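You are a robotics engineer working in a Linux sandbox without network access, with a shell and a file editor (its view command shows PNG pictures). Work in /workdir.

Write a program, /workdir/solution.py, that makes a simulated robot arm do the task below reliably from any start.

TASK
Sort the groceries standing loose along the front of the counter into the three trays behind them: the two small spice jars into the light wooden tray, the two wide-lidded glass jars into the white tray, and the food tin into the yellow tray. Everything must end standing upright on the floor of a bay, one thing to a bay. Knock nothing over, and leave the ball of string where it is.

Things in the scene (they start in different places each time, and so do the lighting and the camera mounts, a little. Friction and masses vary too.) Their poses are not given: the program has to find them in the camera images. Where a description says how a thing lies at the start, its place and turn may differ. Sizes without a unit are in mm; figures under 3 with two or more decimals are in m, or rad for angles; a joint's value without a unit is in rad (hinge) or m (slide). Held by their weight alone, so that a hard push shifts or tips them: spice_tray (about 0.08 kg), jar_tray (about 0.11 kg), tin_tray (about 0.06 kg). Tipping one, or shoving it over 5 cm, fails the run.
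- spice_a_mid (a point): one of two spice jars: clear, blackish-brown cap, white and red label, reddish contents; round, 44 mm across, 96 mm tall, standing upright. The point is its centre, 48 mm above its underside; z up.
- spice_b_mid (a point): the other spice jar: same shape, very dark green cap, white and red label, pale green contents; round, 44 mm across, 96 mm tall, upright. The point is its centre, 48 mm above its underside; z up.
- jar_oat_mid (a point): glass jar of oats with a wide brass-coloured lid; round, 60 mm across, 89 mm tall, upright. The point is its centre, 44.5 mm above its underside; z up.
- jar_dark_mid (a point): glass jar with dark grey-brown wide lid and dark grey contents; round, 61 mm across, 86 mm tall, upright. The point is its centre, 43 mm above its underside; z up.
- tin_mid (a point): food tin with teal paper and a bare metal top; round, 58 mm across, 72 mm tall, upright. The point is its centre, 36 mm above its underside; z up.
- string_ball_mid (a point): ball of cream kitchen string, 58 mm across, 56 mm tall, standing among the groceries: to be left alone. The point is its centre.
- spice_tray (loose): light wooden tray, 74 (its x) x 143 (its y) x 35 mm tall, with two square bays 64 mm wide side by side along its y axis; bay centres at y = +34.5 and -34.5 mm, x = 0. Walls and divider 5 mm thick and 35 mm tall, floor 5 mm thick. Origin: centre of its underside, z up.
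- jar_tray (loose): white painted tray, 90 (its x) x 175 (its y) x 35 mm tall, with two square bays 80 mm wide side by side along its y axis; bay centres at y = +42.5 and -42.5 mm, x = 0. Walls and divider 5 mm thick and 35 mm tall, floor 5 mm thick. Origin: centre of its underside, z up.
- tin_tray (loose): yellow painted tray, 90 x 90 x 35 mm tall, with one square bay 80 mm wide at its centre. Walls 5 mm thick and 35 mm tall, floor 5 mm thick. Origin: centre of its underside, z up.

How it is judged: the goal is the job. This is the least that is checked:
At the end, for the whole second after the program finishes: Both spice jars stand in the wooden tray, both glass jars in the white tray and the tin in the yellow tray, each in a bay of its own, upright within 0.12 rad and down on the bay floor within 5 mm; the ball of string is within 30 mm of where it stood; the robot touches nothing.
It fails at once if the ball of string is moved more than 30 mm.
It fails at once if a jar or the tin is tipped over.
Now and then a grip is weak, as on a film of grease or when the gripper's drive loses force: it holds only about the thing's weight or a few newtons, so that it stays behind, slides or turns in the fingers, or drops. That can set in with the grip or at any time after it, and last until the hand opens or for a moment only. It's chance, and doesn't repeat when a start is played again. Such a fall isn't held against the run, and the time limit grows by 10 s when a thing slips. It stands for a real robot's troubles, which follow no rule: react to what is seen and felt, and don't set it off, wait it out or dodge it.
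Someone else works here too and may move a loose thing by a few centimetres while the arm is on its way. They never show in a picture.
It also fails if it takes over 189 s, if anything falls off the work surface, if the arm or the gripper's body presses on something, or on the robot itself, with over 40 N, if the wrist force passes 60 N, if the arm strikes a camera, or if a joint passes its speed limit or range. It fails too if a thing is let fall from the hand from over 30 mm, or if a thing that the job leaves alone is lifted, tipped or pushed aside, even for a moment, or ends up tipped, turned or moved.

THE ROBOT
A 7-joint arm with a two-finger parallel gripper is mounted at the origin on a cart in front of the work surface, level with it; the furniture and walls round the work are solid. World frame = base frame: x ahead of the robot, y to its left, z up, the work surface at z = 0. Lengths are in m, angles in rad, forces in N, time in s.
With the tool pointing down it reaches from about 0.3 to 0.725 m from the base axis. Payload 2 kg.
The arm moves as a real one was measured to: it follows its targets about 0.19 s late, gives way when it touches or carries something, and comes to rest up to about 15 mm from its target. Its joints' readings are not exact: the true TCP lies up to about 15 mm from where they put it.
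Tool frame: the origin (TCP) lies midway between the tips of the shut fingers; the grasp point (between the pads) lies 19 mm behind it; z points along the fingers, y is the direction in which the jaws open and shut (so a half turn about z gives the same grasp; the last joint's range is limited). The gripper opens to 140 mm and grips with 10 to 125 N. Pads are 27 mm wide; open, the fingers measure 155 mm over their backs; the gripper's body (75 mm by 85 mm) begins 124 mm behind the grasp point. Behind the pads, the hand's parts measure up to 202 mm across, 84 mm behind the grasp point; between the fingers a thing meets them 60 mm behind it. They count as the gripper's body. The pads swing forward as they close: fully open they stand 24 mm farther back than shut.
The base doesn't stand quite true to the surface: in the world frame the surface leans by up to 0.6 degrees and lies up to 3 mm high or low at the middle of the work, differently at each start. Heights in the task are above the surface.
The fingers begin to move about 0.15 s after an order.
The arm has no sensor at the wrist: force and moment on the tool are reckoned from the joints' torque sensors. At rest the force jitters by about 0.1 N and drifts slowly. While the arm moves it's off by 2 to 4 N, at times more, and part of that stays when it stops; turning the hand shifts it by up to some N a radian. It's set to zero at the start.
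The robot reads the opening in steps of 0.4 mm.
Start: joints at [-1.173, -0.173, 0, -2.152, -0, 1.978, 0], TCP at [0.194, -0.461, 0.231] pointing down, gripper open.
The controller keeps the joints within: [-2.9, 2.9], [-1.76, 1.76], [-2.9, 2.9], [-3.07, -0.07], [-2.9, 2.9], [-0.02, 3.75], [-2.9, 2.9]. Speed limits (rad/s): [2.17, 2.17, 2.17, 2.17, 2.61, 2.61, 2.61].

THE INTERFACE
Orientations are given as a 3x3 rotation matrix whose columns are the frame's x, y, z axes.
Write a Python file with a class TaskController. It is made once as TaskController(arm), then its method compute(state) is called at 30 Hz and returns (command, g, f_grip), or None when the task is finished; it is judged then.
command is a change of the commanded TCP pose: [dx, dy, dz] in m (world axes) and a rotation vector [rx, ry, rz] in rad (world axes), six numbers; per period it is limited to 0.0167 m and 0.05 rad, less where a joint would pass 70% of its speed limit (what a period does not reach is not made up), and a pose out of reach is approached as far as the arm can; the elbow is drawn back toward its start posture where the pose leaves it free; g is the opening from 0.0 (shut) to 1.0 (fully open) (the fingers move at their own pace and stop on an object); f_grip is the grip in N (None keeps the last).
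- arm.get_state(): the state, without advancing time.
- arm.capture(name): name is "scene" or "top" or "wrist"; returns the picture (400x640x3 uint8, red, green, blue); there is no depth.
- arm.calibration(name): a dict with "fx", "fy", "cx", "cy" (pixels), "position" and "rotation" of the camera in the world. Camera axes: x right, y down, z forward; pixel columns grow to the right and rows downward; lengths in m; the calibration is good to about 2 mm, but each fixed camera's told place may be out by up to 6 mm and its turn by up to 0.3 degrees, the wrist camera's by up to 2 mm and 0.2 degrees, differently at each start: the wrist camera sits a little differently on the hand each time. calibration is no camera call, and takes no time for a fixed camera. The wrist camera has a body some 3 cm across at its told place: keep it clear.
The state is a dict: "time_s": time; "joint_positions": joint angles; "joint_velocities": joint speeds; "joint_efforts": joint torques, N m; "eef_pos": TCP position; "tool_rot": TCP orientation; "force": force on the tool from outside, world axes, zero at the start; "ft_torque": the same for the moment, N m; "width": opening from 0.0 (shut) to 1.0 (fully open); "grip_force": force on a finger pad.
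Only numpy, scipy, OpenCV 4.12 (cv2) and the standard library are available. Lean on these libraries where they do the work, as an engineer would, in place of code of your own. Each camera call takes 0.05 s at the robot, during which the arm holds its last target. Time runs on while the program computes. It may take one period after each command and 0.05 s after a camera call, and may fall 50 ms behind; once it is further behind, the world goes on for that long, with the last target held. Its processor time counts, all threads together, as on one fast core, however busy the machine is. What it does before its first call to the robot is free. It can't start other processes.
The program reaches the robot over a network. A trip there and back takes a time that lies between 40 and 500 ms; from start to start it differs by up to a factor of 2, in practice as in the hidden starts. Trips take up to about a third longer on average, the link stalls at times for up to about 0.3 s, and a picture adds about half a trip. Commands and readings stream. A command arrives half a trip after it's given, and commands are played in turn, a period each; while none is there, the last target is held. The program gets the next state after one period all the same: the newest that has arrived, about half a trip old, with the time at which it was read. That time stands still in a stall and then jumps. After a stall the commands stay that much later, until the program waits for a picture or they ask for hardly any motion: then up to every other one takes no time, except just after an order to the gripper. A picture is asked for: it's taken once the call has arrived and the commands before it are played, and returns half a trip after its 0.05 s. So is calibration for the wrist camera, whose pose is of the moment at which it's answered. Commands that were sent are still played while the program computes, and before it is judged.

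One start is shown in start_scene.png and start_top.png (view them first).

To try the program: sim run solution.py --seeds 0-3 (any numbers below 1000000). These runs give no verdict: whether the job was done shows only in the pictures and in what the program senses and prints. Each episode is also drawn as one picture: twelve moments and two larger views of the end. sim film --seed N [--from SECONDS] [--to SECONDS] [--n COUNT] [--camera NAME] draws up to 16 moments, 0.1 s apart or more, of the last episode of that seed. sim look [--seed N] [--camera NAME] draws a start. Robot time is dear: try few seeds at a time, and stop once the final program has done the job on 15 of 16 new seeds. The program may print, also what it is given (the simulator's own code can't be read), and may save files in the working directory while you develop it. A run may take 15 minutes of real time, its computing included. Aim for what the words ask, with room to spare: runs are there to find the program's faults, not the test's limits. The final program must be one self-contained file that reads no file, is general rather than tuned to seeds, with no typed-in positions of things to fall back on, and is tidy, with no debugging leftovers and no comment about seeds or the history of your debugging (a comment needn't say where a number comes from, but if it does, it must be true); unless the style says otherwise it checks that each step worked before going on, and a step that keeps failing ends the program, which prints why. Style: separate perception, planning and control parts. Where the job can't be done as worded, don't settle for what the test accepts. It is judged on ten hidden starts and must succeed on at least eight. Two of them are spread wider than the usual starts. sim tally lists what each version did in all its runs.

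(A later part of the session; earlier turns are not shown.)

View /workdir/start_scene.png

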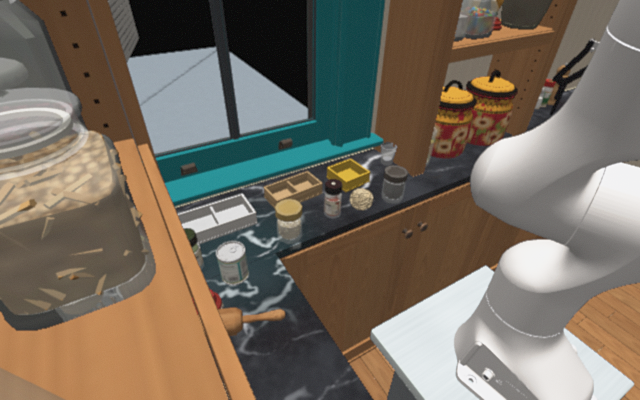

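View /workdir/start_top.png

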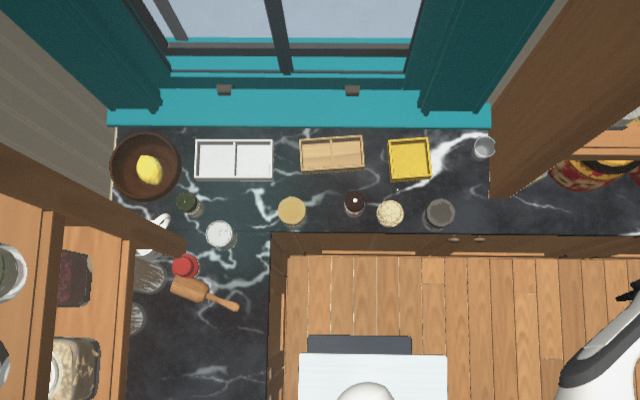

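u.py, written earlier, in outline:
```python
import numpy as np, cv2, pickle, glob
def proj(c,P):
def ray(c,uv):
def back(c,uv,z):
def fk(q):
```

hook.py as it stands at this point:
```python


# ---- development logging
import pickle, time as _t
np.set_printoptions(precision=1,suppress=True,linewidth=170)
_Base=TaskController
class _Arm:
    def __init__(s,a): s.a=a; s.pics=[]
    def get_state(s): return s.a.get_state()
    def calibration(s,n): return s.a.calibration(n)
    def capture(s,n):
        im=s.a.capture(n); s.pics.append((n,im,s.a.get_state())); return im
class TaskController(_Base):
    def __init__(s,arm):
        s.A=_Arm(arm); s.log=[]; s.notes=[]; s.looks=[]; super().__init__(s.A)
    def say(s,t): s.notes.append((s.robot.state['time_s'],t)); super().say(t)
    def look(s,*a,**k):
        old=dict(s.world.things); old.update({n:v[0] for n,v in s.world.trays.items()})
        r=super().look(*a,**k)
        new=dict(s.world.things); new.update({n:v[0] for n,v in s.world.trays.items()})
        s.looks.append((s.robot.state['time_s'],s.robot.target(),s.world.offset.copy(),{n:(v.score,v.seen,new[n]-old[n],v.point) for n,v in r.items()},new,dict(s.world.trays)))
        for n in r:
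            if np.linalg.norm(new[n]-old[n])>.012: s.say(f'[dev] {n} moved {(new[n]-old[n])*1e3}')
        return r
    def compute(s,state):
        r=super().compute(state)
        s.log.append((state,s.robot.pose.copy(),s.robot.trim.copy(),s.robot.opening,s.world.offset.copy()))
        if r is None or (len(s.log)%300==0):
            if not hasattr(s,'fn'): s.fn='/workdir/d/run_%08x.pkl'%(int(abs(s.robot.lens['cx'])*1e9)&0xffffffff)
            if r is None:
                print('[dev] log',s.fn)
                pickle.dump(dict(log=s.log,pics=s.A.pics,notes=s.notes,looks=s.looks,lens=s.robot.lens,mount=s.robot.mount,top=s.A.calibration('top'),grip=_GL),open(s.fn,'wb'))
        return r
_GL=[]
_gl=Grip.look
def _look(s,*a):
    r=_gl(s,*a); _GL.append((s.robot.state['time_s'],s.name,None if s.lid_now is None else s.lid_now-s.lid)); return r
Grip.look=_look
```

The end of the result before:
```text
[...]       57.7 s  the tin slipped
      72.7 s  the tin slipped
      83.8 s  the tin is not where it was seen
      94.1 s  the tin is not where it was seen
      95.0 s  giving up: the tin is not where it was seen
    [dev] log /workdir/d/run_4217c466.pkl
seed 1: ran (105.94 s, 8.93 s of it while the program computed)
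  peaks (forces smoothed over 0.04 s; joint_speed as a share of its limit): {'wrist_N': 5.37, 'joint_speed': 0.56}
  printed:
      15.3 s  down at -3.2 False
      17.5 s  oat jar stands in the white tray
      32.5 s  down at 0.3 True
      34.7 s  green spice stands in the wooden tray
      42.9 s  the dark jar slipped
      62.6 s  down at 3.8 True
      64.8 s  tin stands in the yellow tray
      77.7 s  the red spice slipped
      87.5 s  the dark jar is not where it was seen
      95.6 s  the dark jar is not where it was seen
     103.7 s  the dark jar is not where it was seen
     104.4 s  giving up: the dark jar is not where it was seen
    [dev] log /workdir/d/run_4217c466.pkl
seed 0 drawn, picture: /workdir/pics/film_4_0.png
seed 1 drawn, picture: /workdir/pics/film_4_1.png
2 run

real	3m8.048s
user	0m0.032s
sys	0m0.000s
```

```bash
cd /workdir; sed -i "s|s.fn='/workdir/d/run_%08x.pkl'%(int(abs(s.robot.lens\['cx'\])\*1e9)&0xffffffff)|s.fn='/workdir/d/run_%06d.pkl'%(int(abs(s.robot.mount[0][0])*1e9)%1000000)|" hook.py; grep s.fn= hook.py
cat > an.py <<'E'
from u import *
import sys
D=pickle.load(open(sys.argv[1],'rb'));t0,t1=map(float,sys.argv[2:4])
log=[l for l in D['log'] if t0<=l[0]['time_s']<=t1]
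t=[l[0]['time_s'] for l in log];g=lambda k:np.array([l[0][k] for l in log]);p=np.array([l[1] for l in log])
gp=g('eef_pos')-.019*g('tool_rot')[:,:,2]
plot([('z',t,np.c_[gp[:,2],p[:,2]]),('xy',t,np.c_[gp[:,:2],p[:,:2]]),('err',t,(gp-p[:,:3]).clip(-.012,.012)),('trim',t,[l[2] for l in log]),('F',t,g('force')-g('force')[0]),('w',t,np.c_[g('width')*.14,[l[3] for l in log]]),('gf',t,g('grip_force'))],'m.png',H=150)
for a in D['grip']:
    if t0<=a[0]<=t1: print('%.2f'%a[0],a[1],None if a[2] is None else (a[2]*1e3).round(1))
for a in D['looks']:
    if t0<=a[0]<=t1: print('look %.2f'%a[0],a[1].round(3),(a[2]*1e3).round(1),{n:(round(float(v[0]),2),round(float(v[1]),2),(v[2]*1e3).round(1).tolist()) for n,v in a[3].items()})
P=[p for p in D['pics'] if t0<=p[2]['time_s']<=t1];P=[P[i] for i in np.unique(np.linspace(0,len(P)-1,30).round().astype(int))]
I=[]
for n,im,st in P:
    o=im[50:350,150:450,::-1].copy();cv2.putText(o,'%.2f'%st['time_s'],(5,20),0,.7,(0,255,0),2);I.append(o)
while len(I)%6:I.append(I[0]*0)
cv2.imwrite('m2.png',np.vstack([np.hstack(I[k:k+6]) for k in range(0,len(I),6)]))
E
python3 an.py d/run_4217c466.pkl 0 47
```

View /workdir/m.png

View /workdir/pics/film_4_0.png

View /workdir/pics/film_4_1.png

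```text
            if not hasattr(s,'fn'): s.fn='/workdir/d/run_%06d.pkl'%(int(abs(s.robot.mount[0][0])*1e9)%1000000)
9.18 red spice [-0.  -0.1 -0.3]
9.80 red spice [-0.1 -0.1  0. ]
10.35 red spice [-0.  -0.1 -0.1]
10.90 red spice [-0.  -0.1 -0.2]
11.46 red spice [-0.  -0.  -0.2]
12.01 red spice [ 0.  0. -0.]
12.56 red spice [-0.  -0.3 -0.7]
13.12 red spice [-0.1 -0.2 -0.6]
13.97 red spice [-0.  -0.2 -0.4]
14.53 red spice [ 0.1 -0.3 -0.9]
15.09 red spice [ 0.1 -0.2 -0.7]
15.64 red spice [-0.  -0.2 -0.6]
16.19 red spice [ 0.  -0.3 -0.8]
16.77 red spice [ 0.1 -0.3 -0.9]
29.12 oat jar [ 0.  -0.1 -0.2]
29.68 oat jar [  0.2  -1.  -21.4]
41.64 oat jar [-0.1 -0.   0. ]
42.19 oat jar [-0.1 -0.  -0. ]
42.75 oat jar [-0.  0.  0.]
43.31 oat jar [-0.1 -0.  -0.1]
43.87 oat jar [-0.  -0.2 -0.4]
44.51 oat jar [-0.1 -0.1 -0.3]
45.07 oat jar [-0.  -0.  -0.2]
45.64 oat jar [-0.1 -0.   0. ]
46.20 oat jar [-0.1 -0.   0. ]
look 5.24 [ 0.46   0.005  0.149 -1.047  0.   ] [ 1.  -7.5  6.5] {'red spice': (0.94, 1.0, [0.7, 0.3]), 'oat jar': (0.94, 0.53, [1.1, -0.0]), 'tin': (0.9, 1.0, [-2.3, -1.2]), 'string': (0.87, 1.0, [-4.8, -2.6]), 'wooden tray': (0.6, 0.38, [2.3, -2.9]), 'white tray': (0.93, 0.81, [-2.9, -13.1])}
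look 13.43 [ 0.59  -0.084  0.119 -1.047  0.   ] [-2.3 -8.6  3.3] {'oat jar': (0.97, 1.0, [0.1, -4.5]), 'wooden tray': (0.94, 0.45, [-0.2, -0.0]), 'white tray': (0.98, 0.6, [0.1, 10.3])}
look 17.09 [ 0.586 -0.089  0.119 -1.047  0.   ] [-2.9 -8.4  3.9] {'oat jar': (0.98, 1.0, [0.3, 0.2]), 'wooden tray': (0.97, 0.45, [0.1, -0.1]), 'white tray': (0.98, 0.59, [0.1, -0.3])}
look 21.43 [ 0.587 -0.086  0.153 -1.047  0.   ] [-5.3 -9.8  5.7] {'red spice': (0.94, 1.0, [-2.0, -0.6]), 'oat jar': (0.99, 1.0, [2.8, 0.9]), 'wooden tray': (0.98, 0.71, [1.9, 0.5]), 'white tray': (0.98, 0.67, [2.8, -0.3])}
look 24.18 [ 0.456 -0.132  0.159 -1.047  0.   ] [-6.5 -6.9  1.3] {'red spice': (0.94, 0.87, [-1.1, -0.6]), 'oat jar': (0.96, 1.0, [0.2, 0.3]), 'wooden tray': (0.91, 0.33, [0.6, 0.7])}
look 37.73 [ 0.459 -0.116  0.153 -0.785  0.   ] [-1.9 -8.9  2.8] {'oat jar': (0.98, 1.0, [0.2, -0.2]), 'wooden tray': (0.95, 0.53, [0.4, 0.6])}
look 46.52 [ 0.574  0.063  0.114 -0.785  0.   ] [  0.3 -10.2   4.8] {'tin': (0.86, 1.0, [1.3, -0.4]), 'string': (0.77, 0.68, [-0.5, -3.4]), 'white tray': (0.98, 0.71, [-0.5, 0.1])}
```

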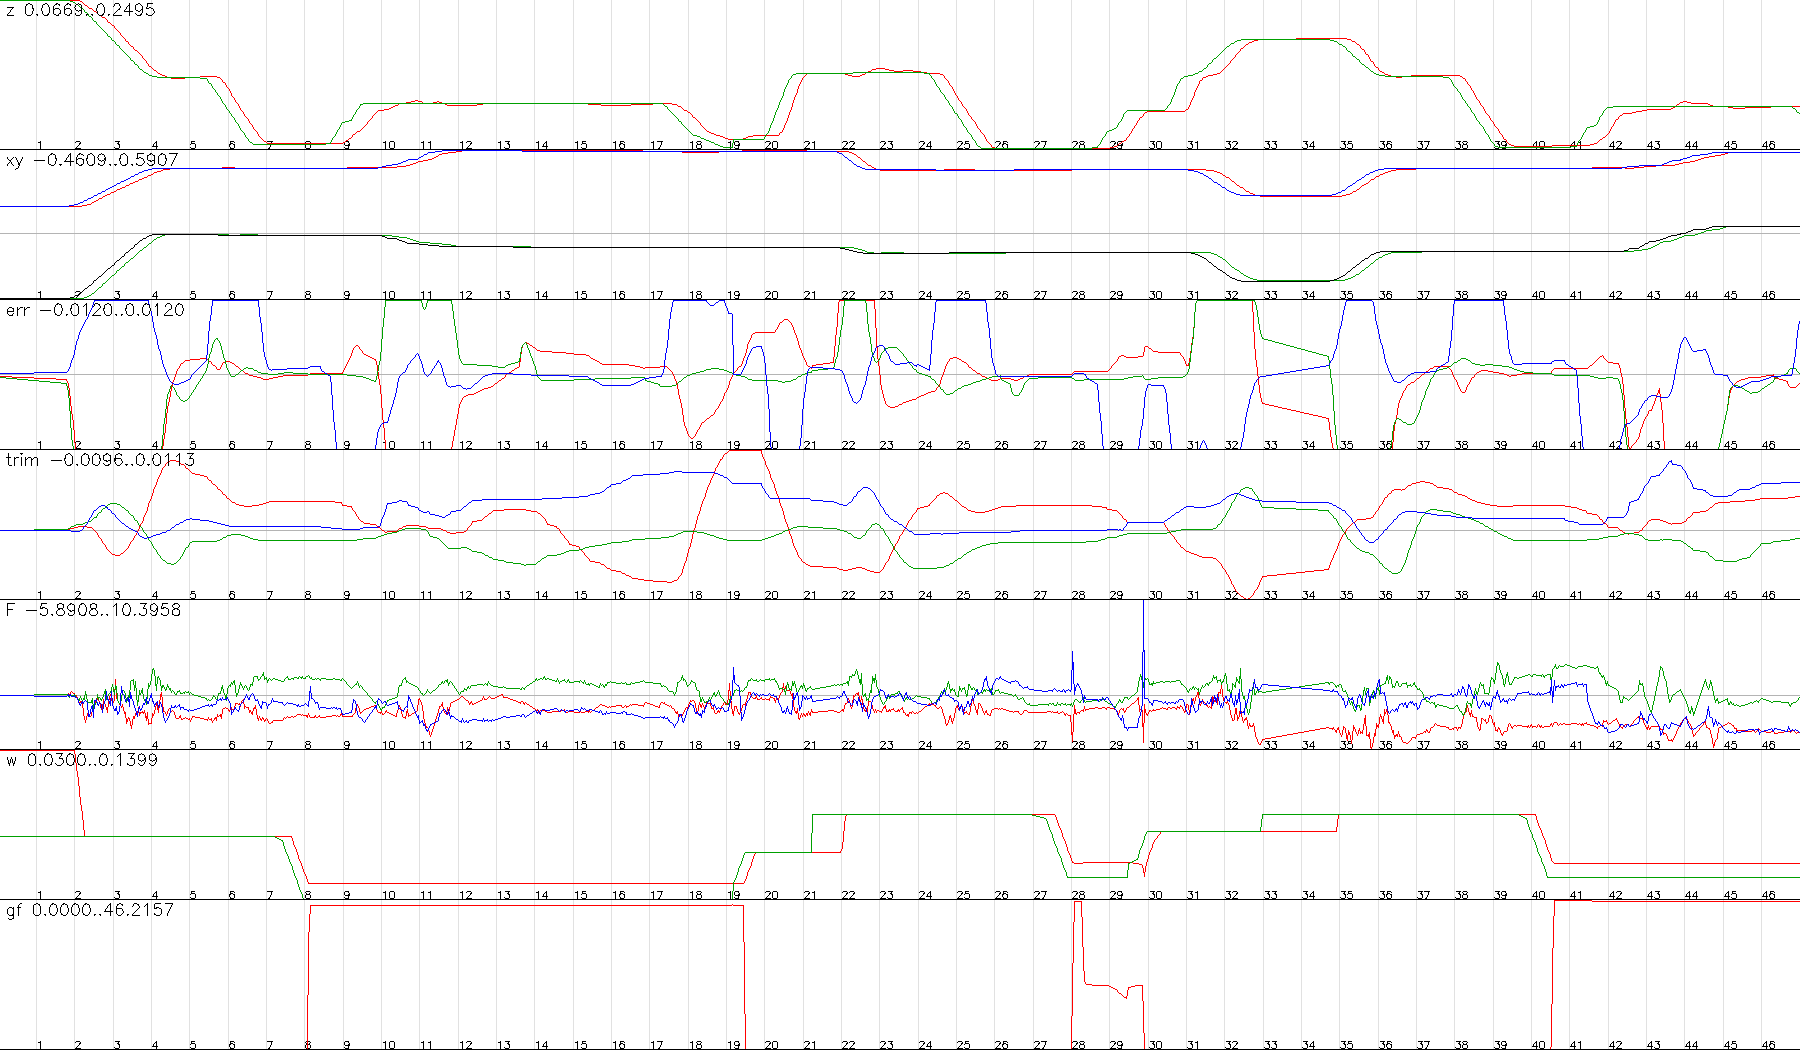

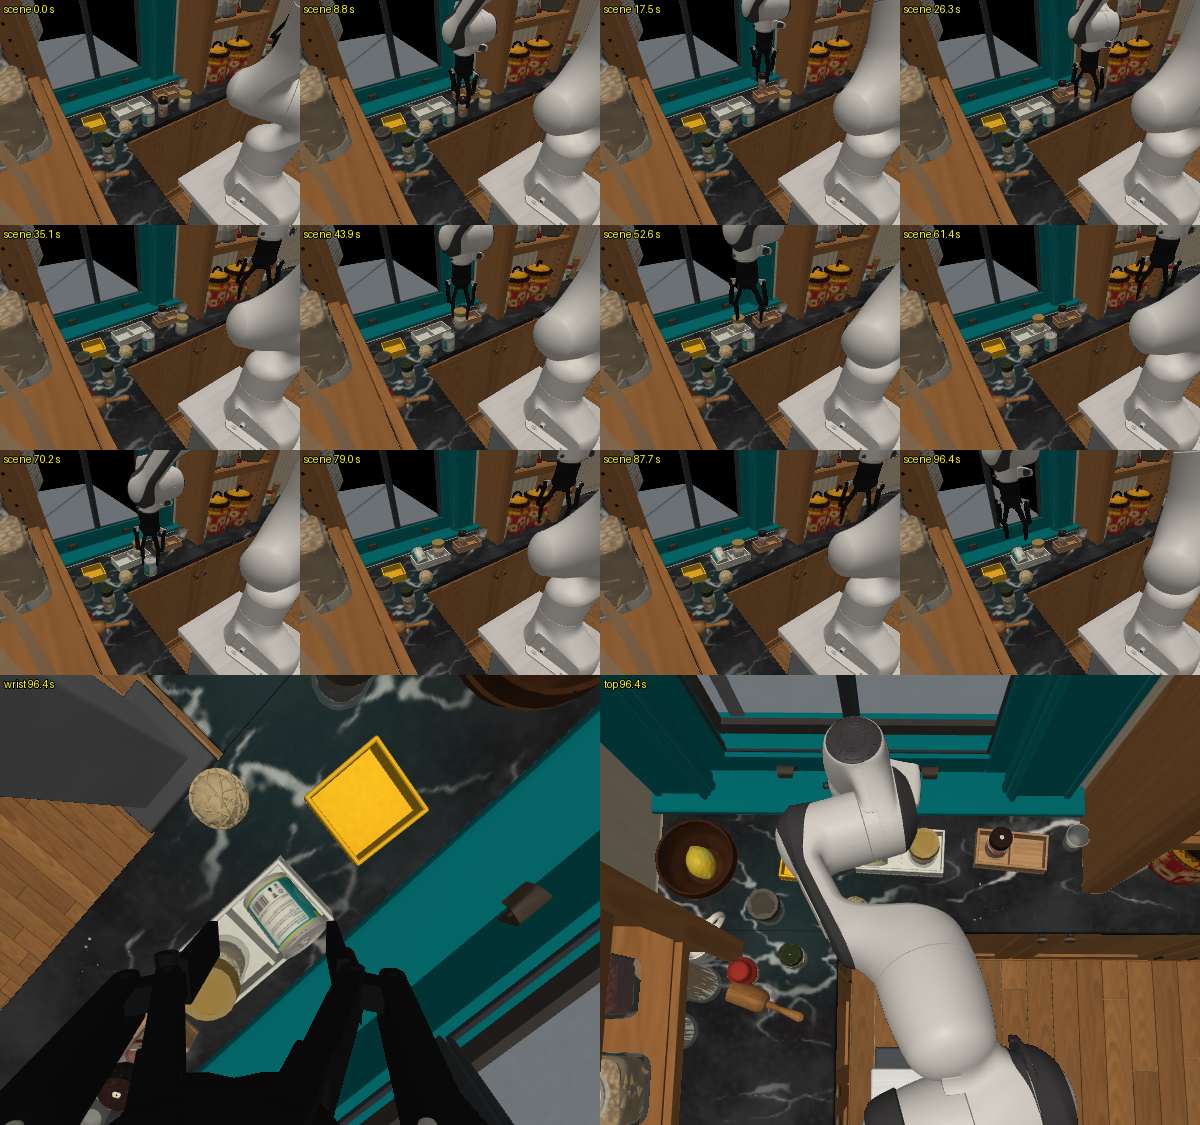

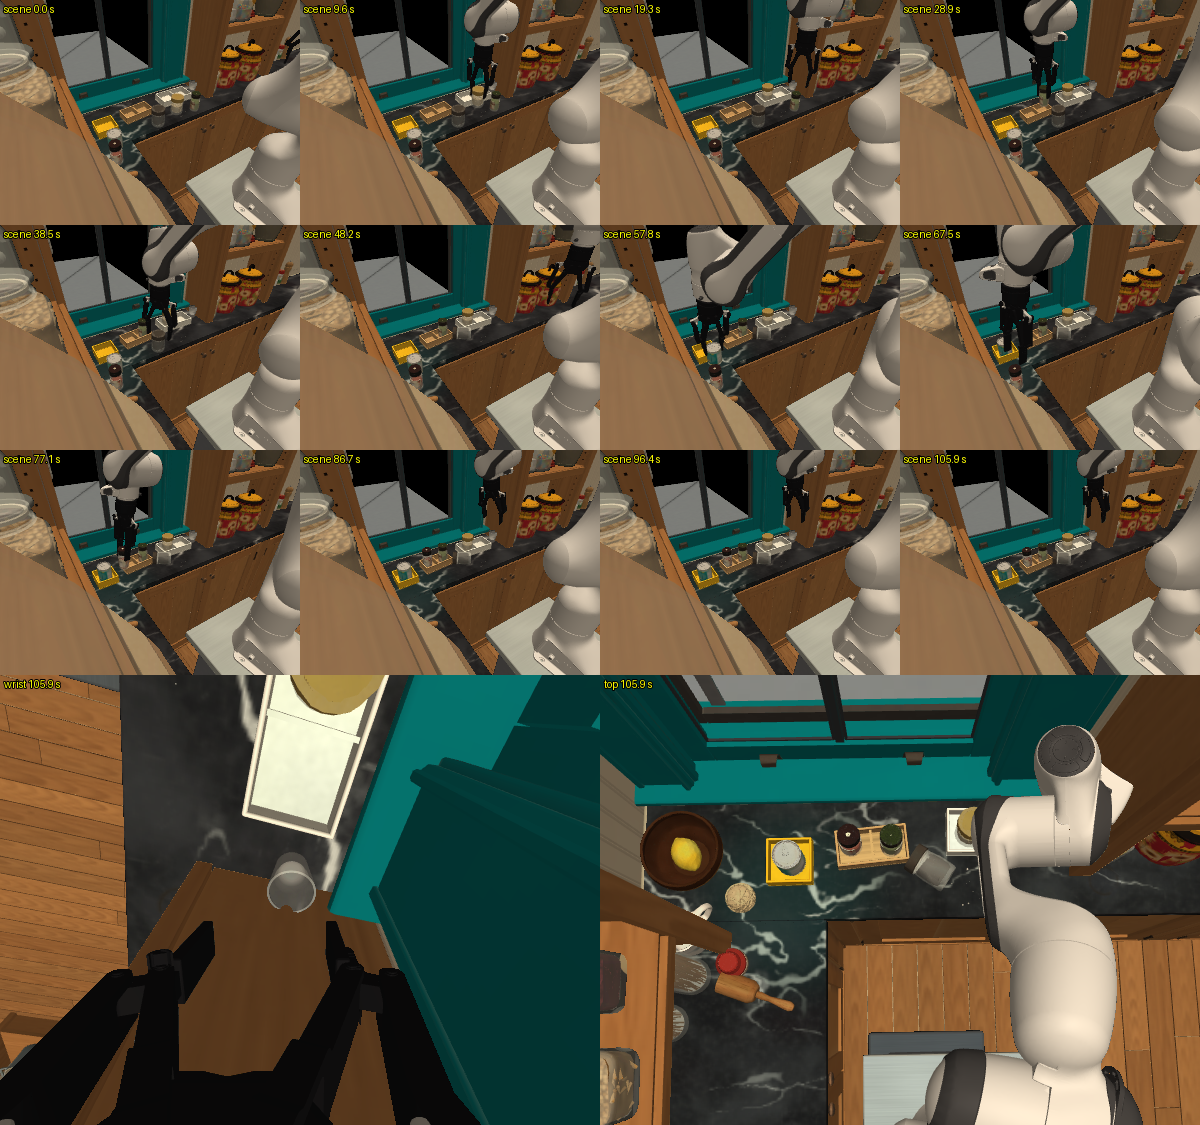

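```bash
cd /workdir; python3 an.py d/run_4217c466.pkl 54 75; sim film --seed 1 --from 40.5 --to 44 --n 16; sim film --seed 1 --from 76 --to 79 --n 16 --camera wrist;  sim film --seed 1 --from 40.5 --to 44 --n 16 --camera wrist
```

View /workdir/m.png

View /workdir/m2.png

```text
57.14 tin [-0.  -0.  -0.6]
57.69 tin [ -3.4  -5.2 -26.8]
70.47 tin [-0.1  0.1  0.2]
71.03 tin [-0.1  0.1  0.1]
71.58 tin [-0.   0.1  0.1]
72.13 tin [-0.   0.1  0.1]
72.69 tin [  1.7  -3.7 -15.7]
look 66.47 [ 0.445  0.074  0.154 -0.785  0.   ] [ 0.5 -6.5  8.2] {'tin': (0.87, 1.0, [0.3, -0.0]), 'string': (0.93, 1.0, [-1.7, -2.8]), 'white tray': (0.98, 0.59, [-1.1, 0.3])}
picture: /workdir/pics/part_0_1.png
picture: /workdir/pics/part_1_1.png
picture: /workdir/pics/part_2_1.png
```

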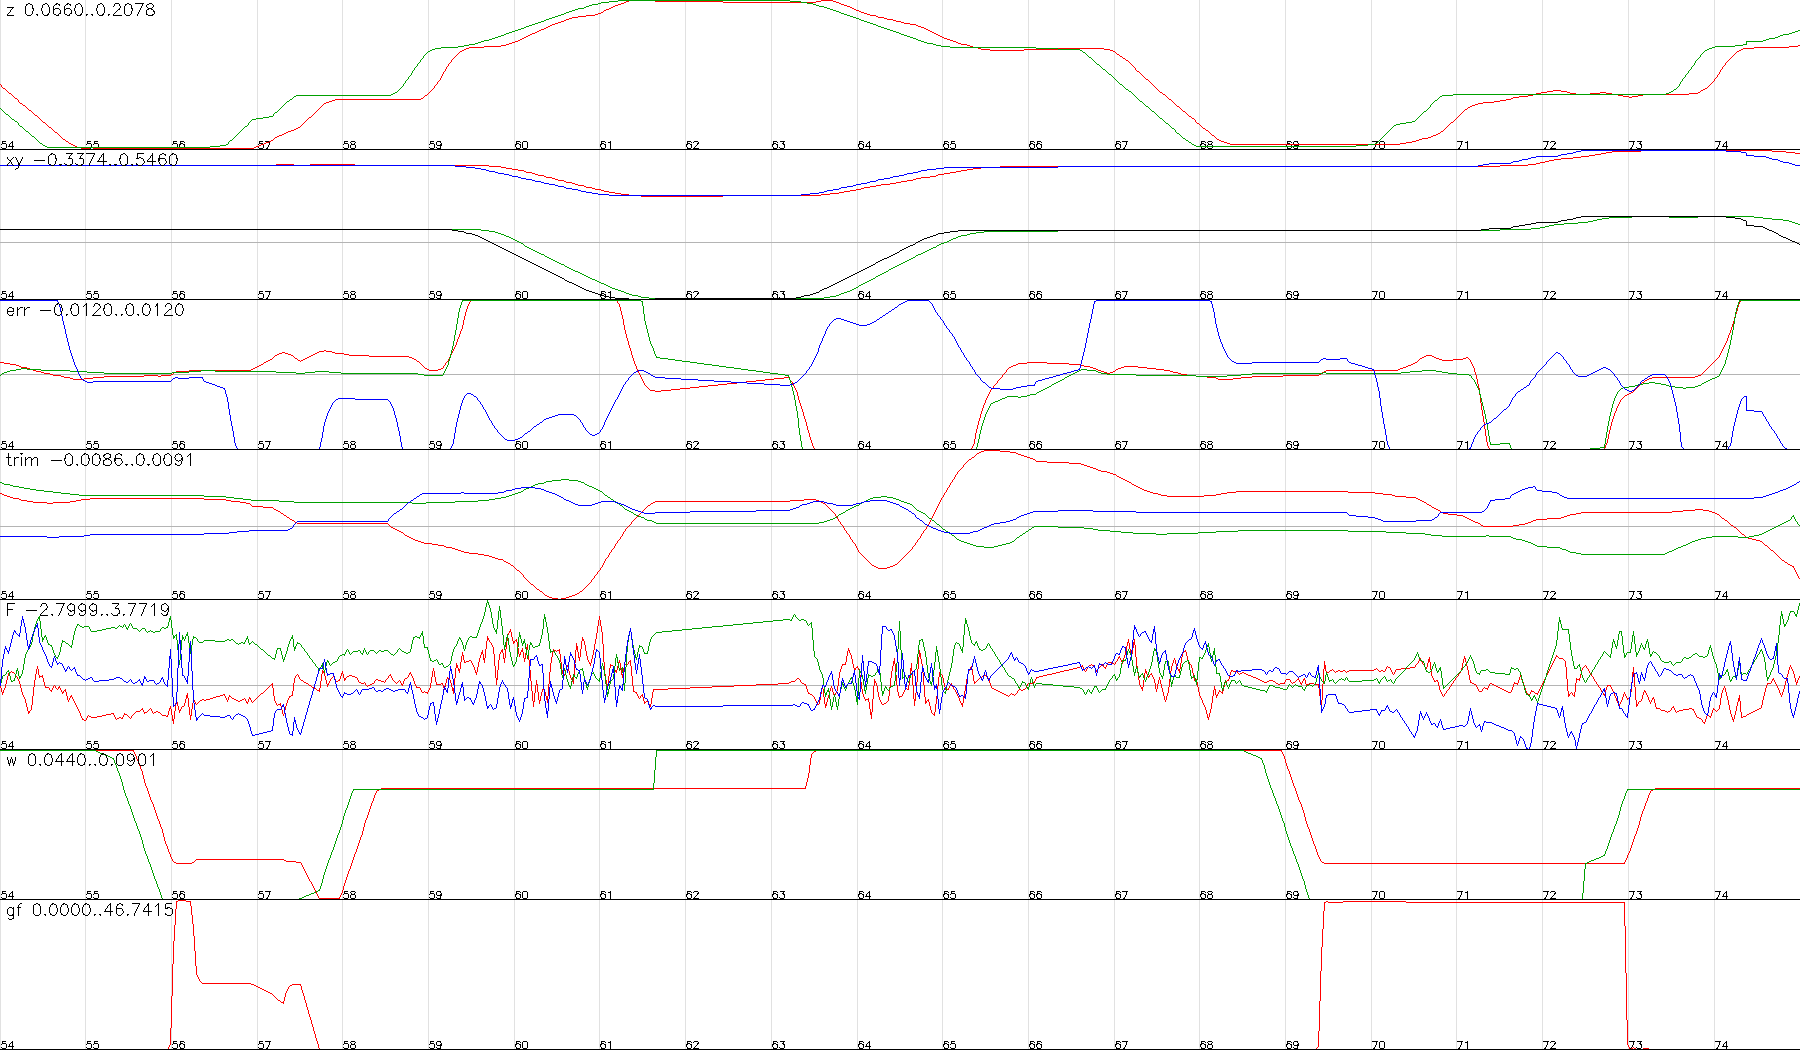

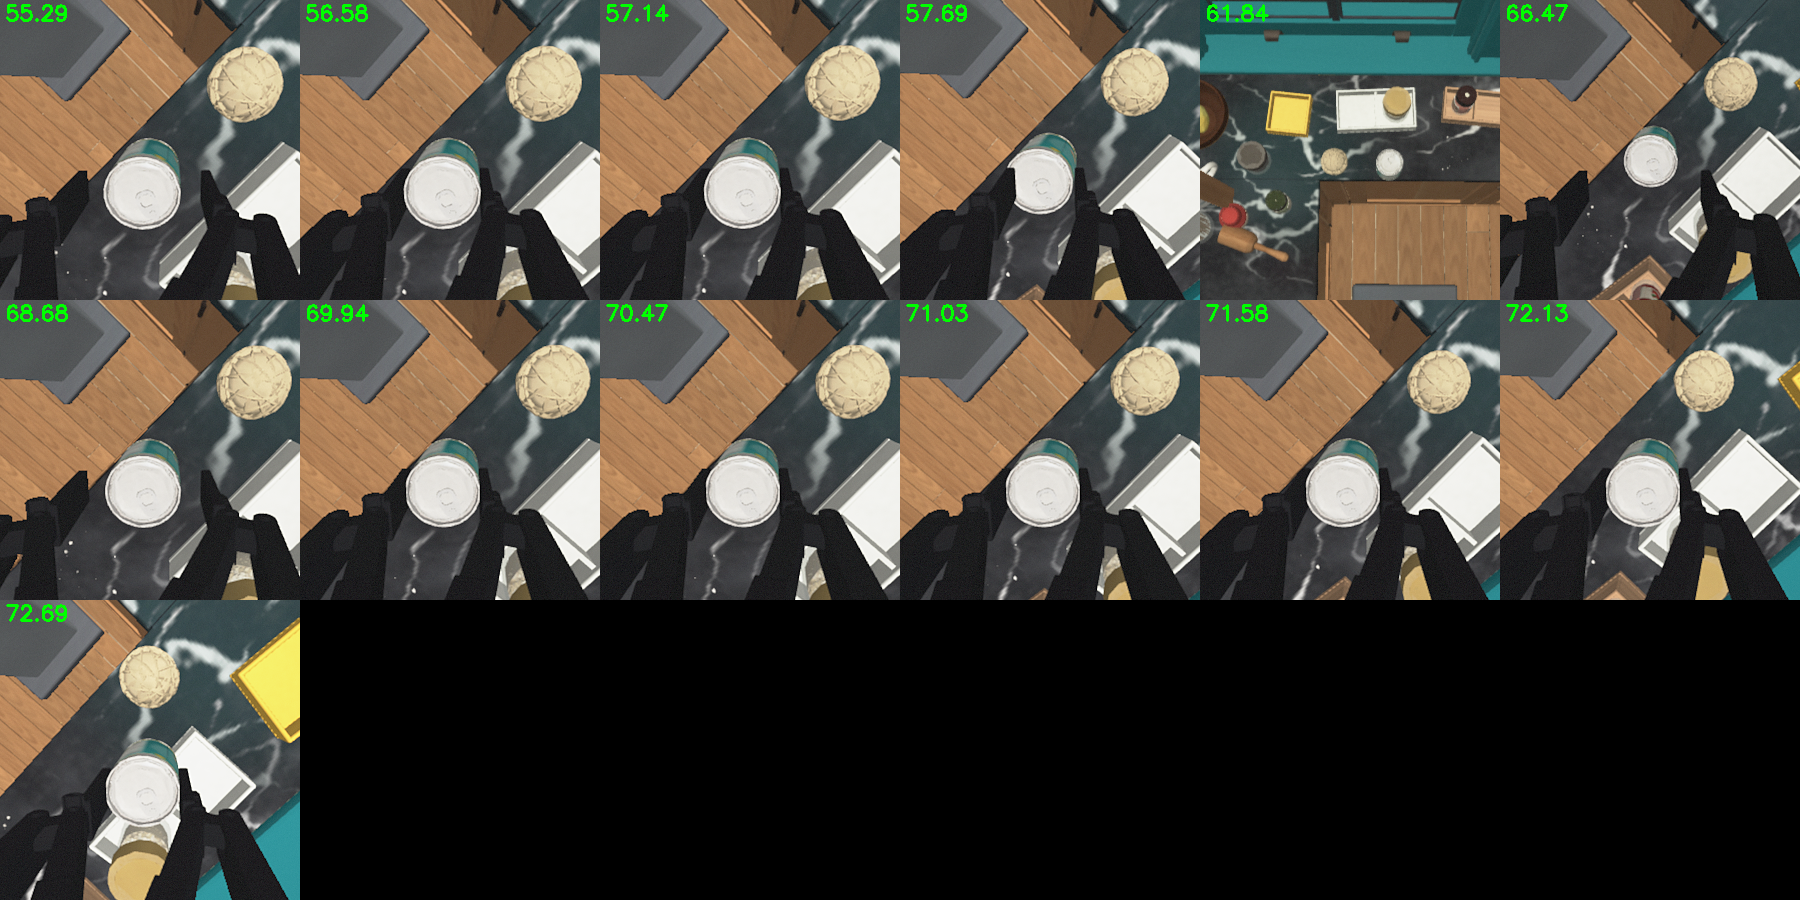

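View /workdir/pics/part_0_1.png

View /workdir/pics/part_1_1.png

View /workdir/pics/part_2_1.png

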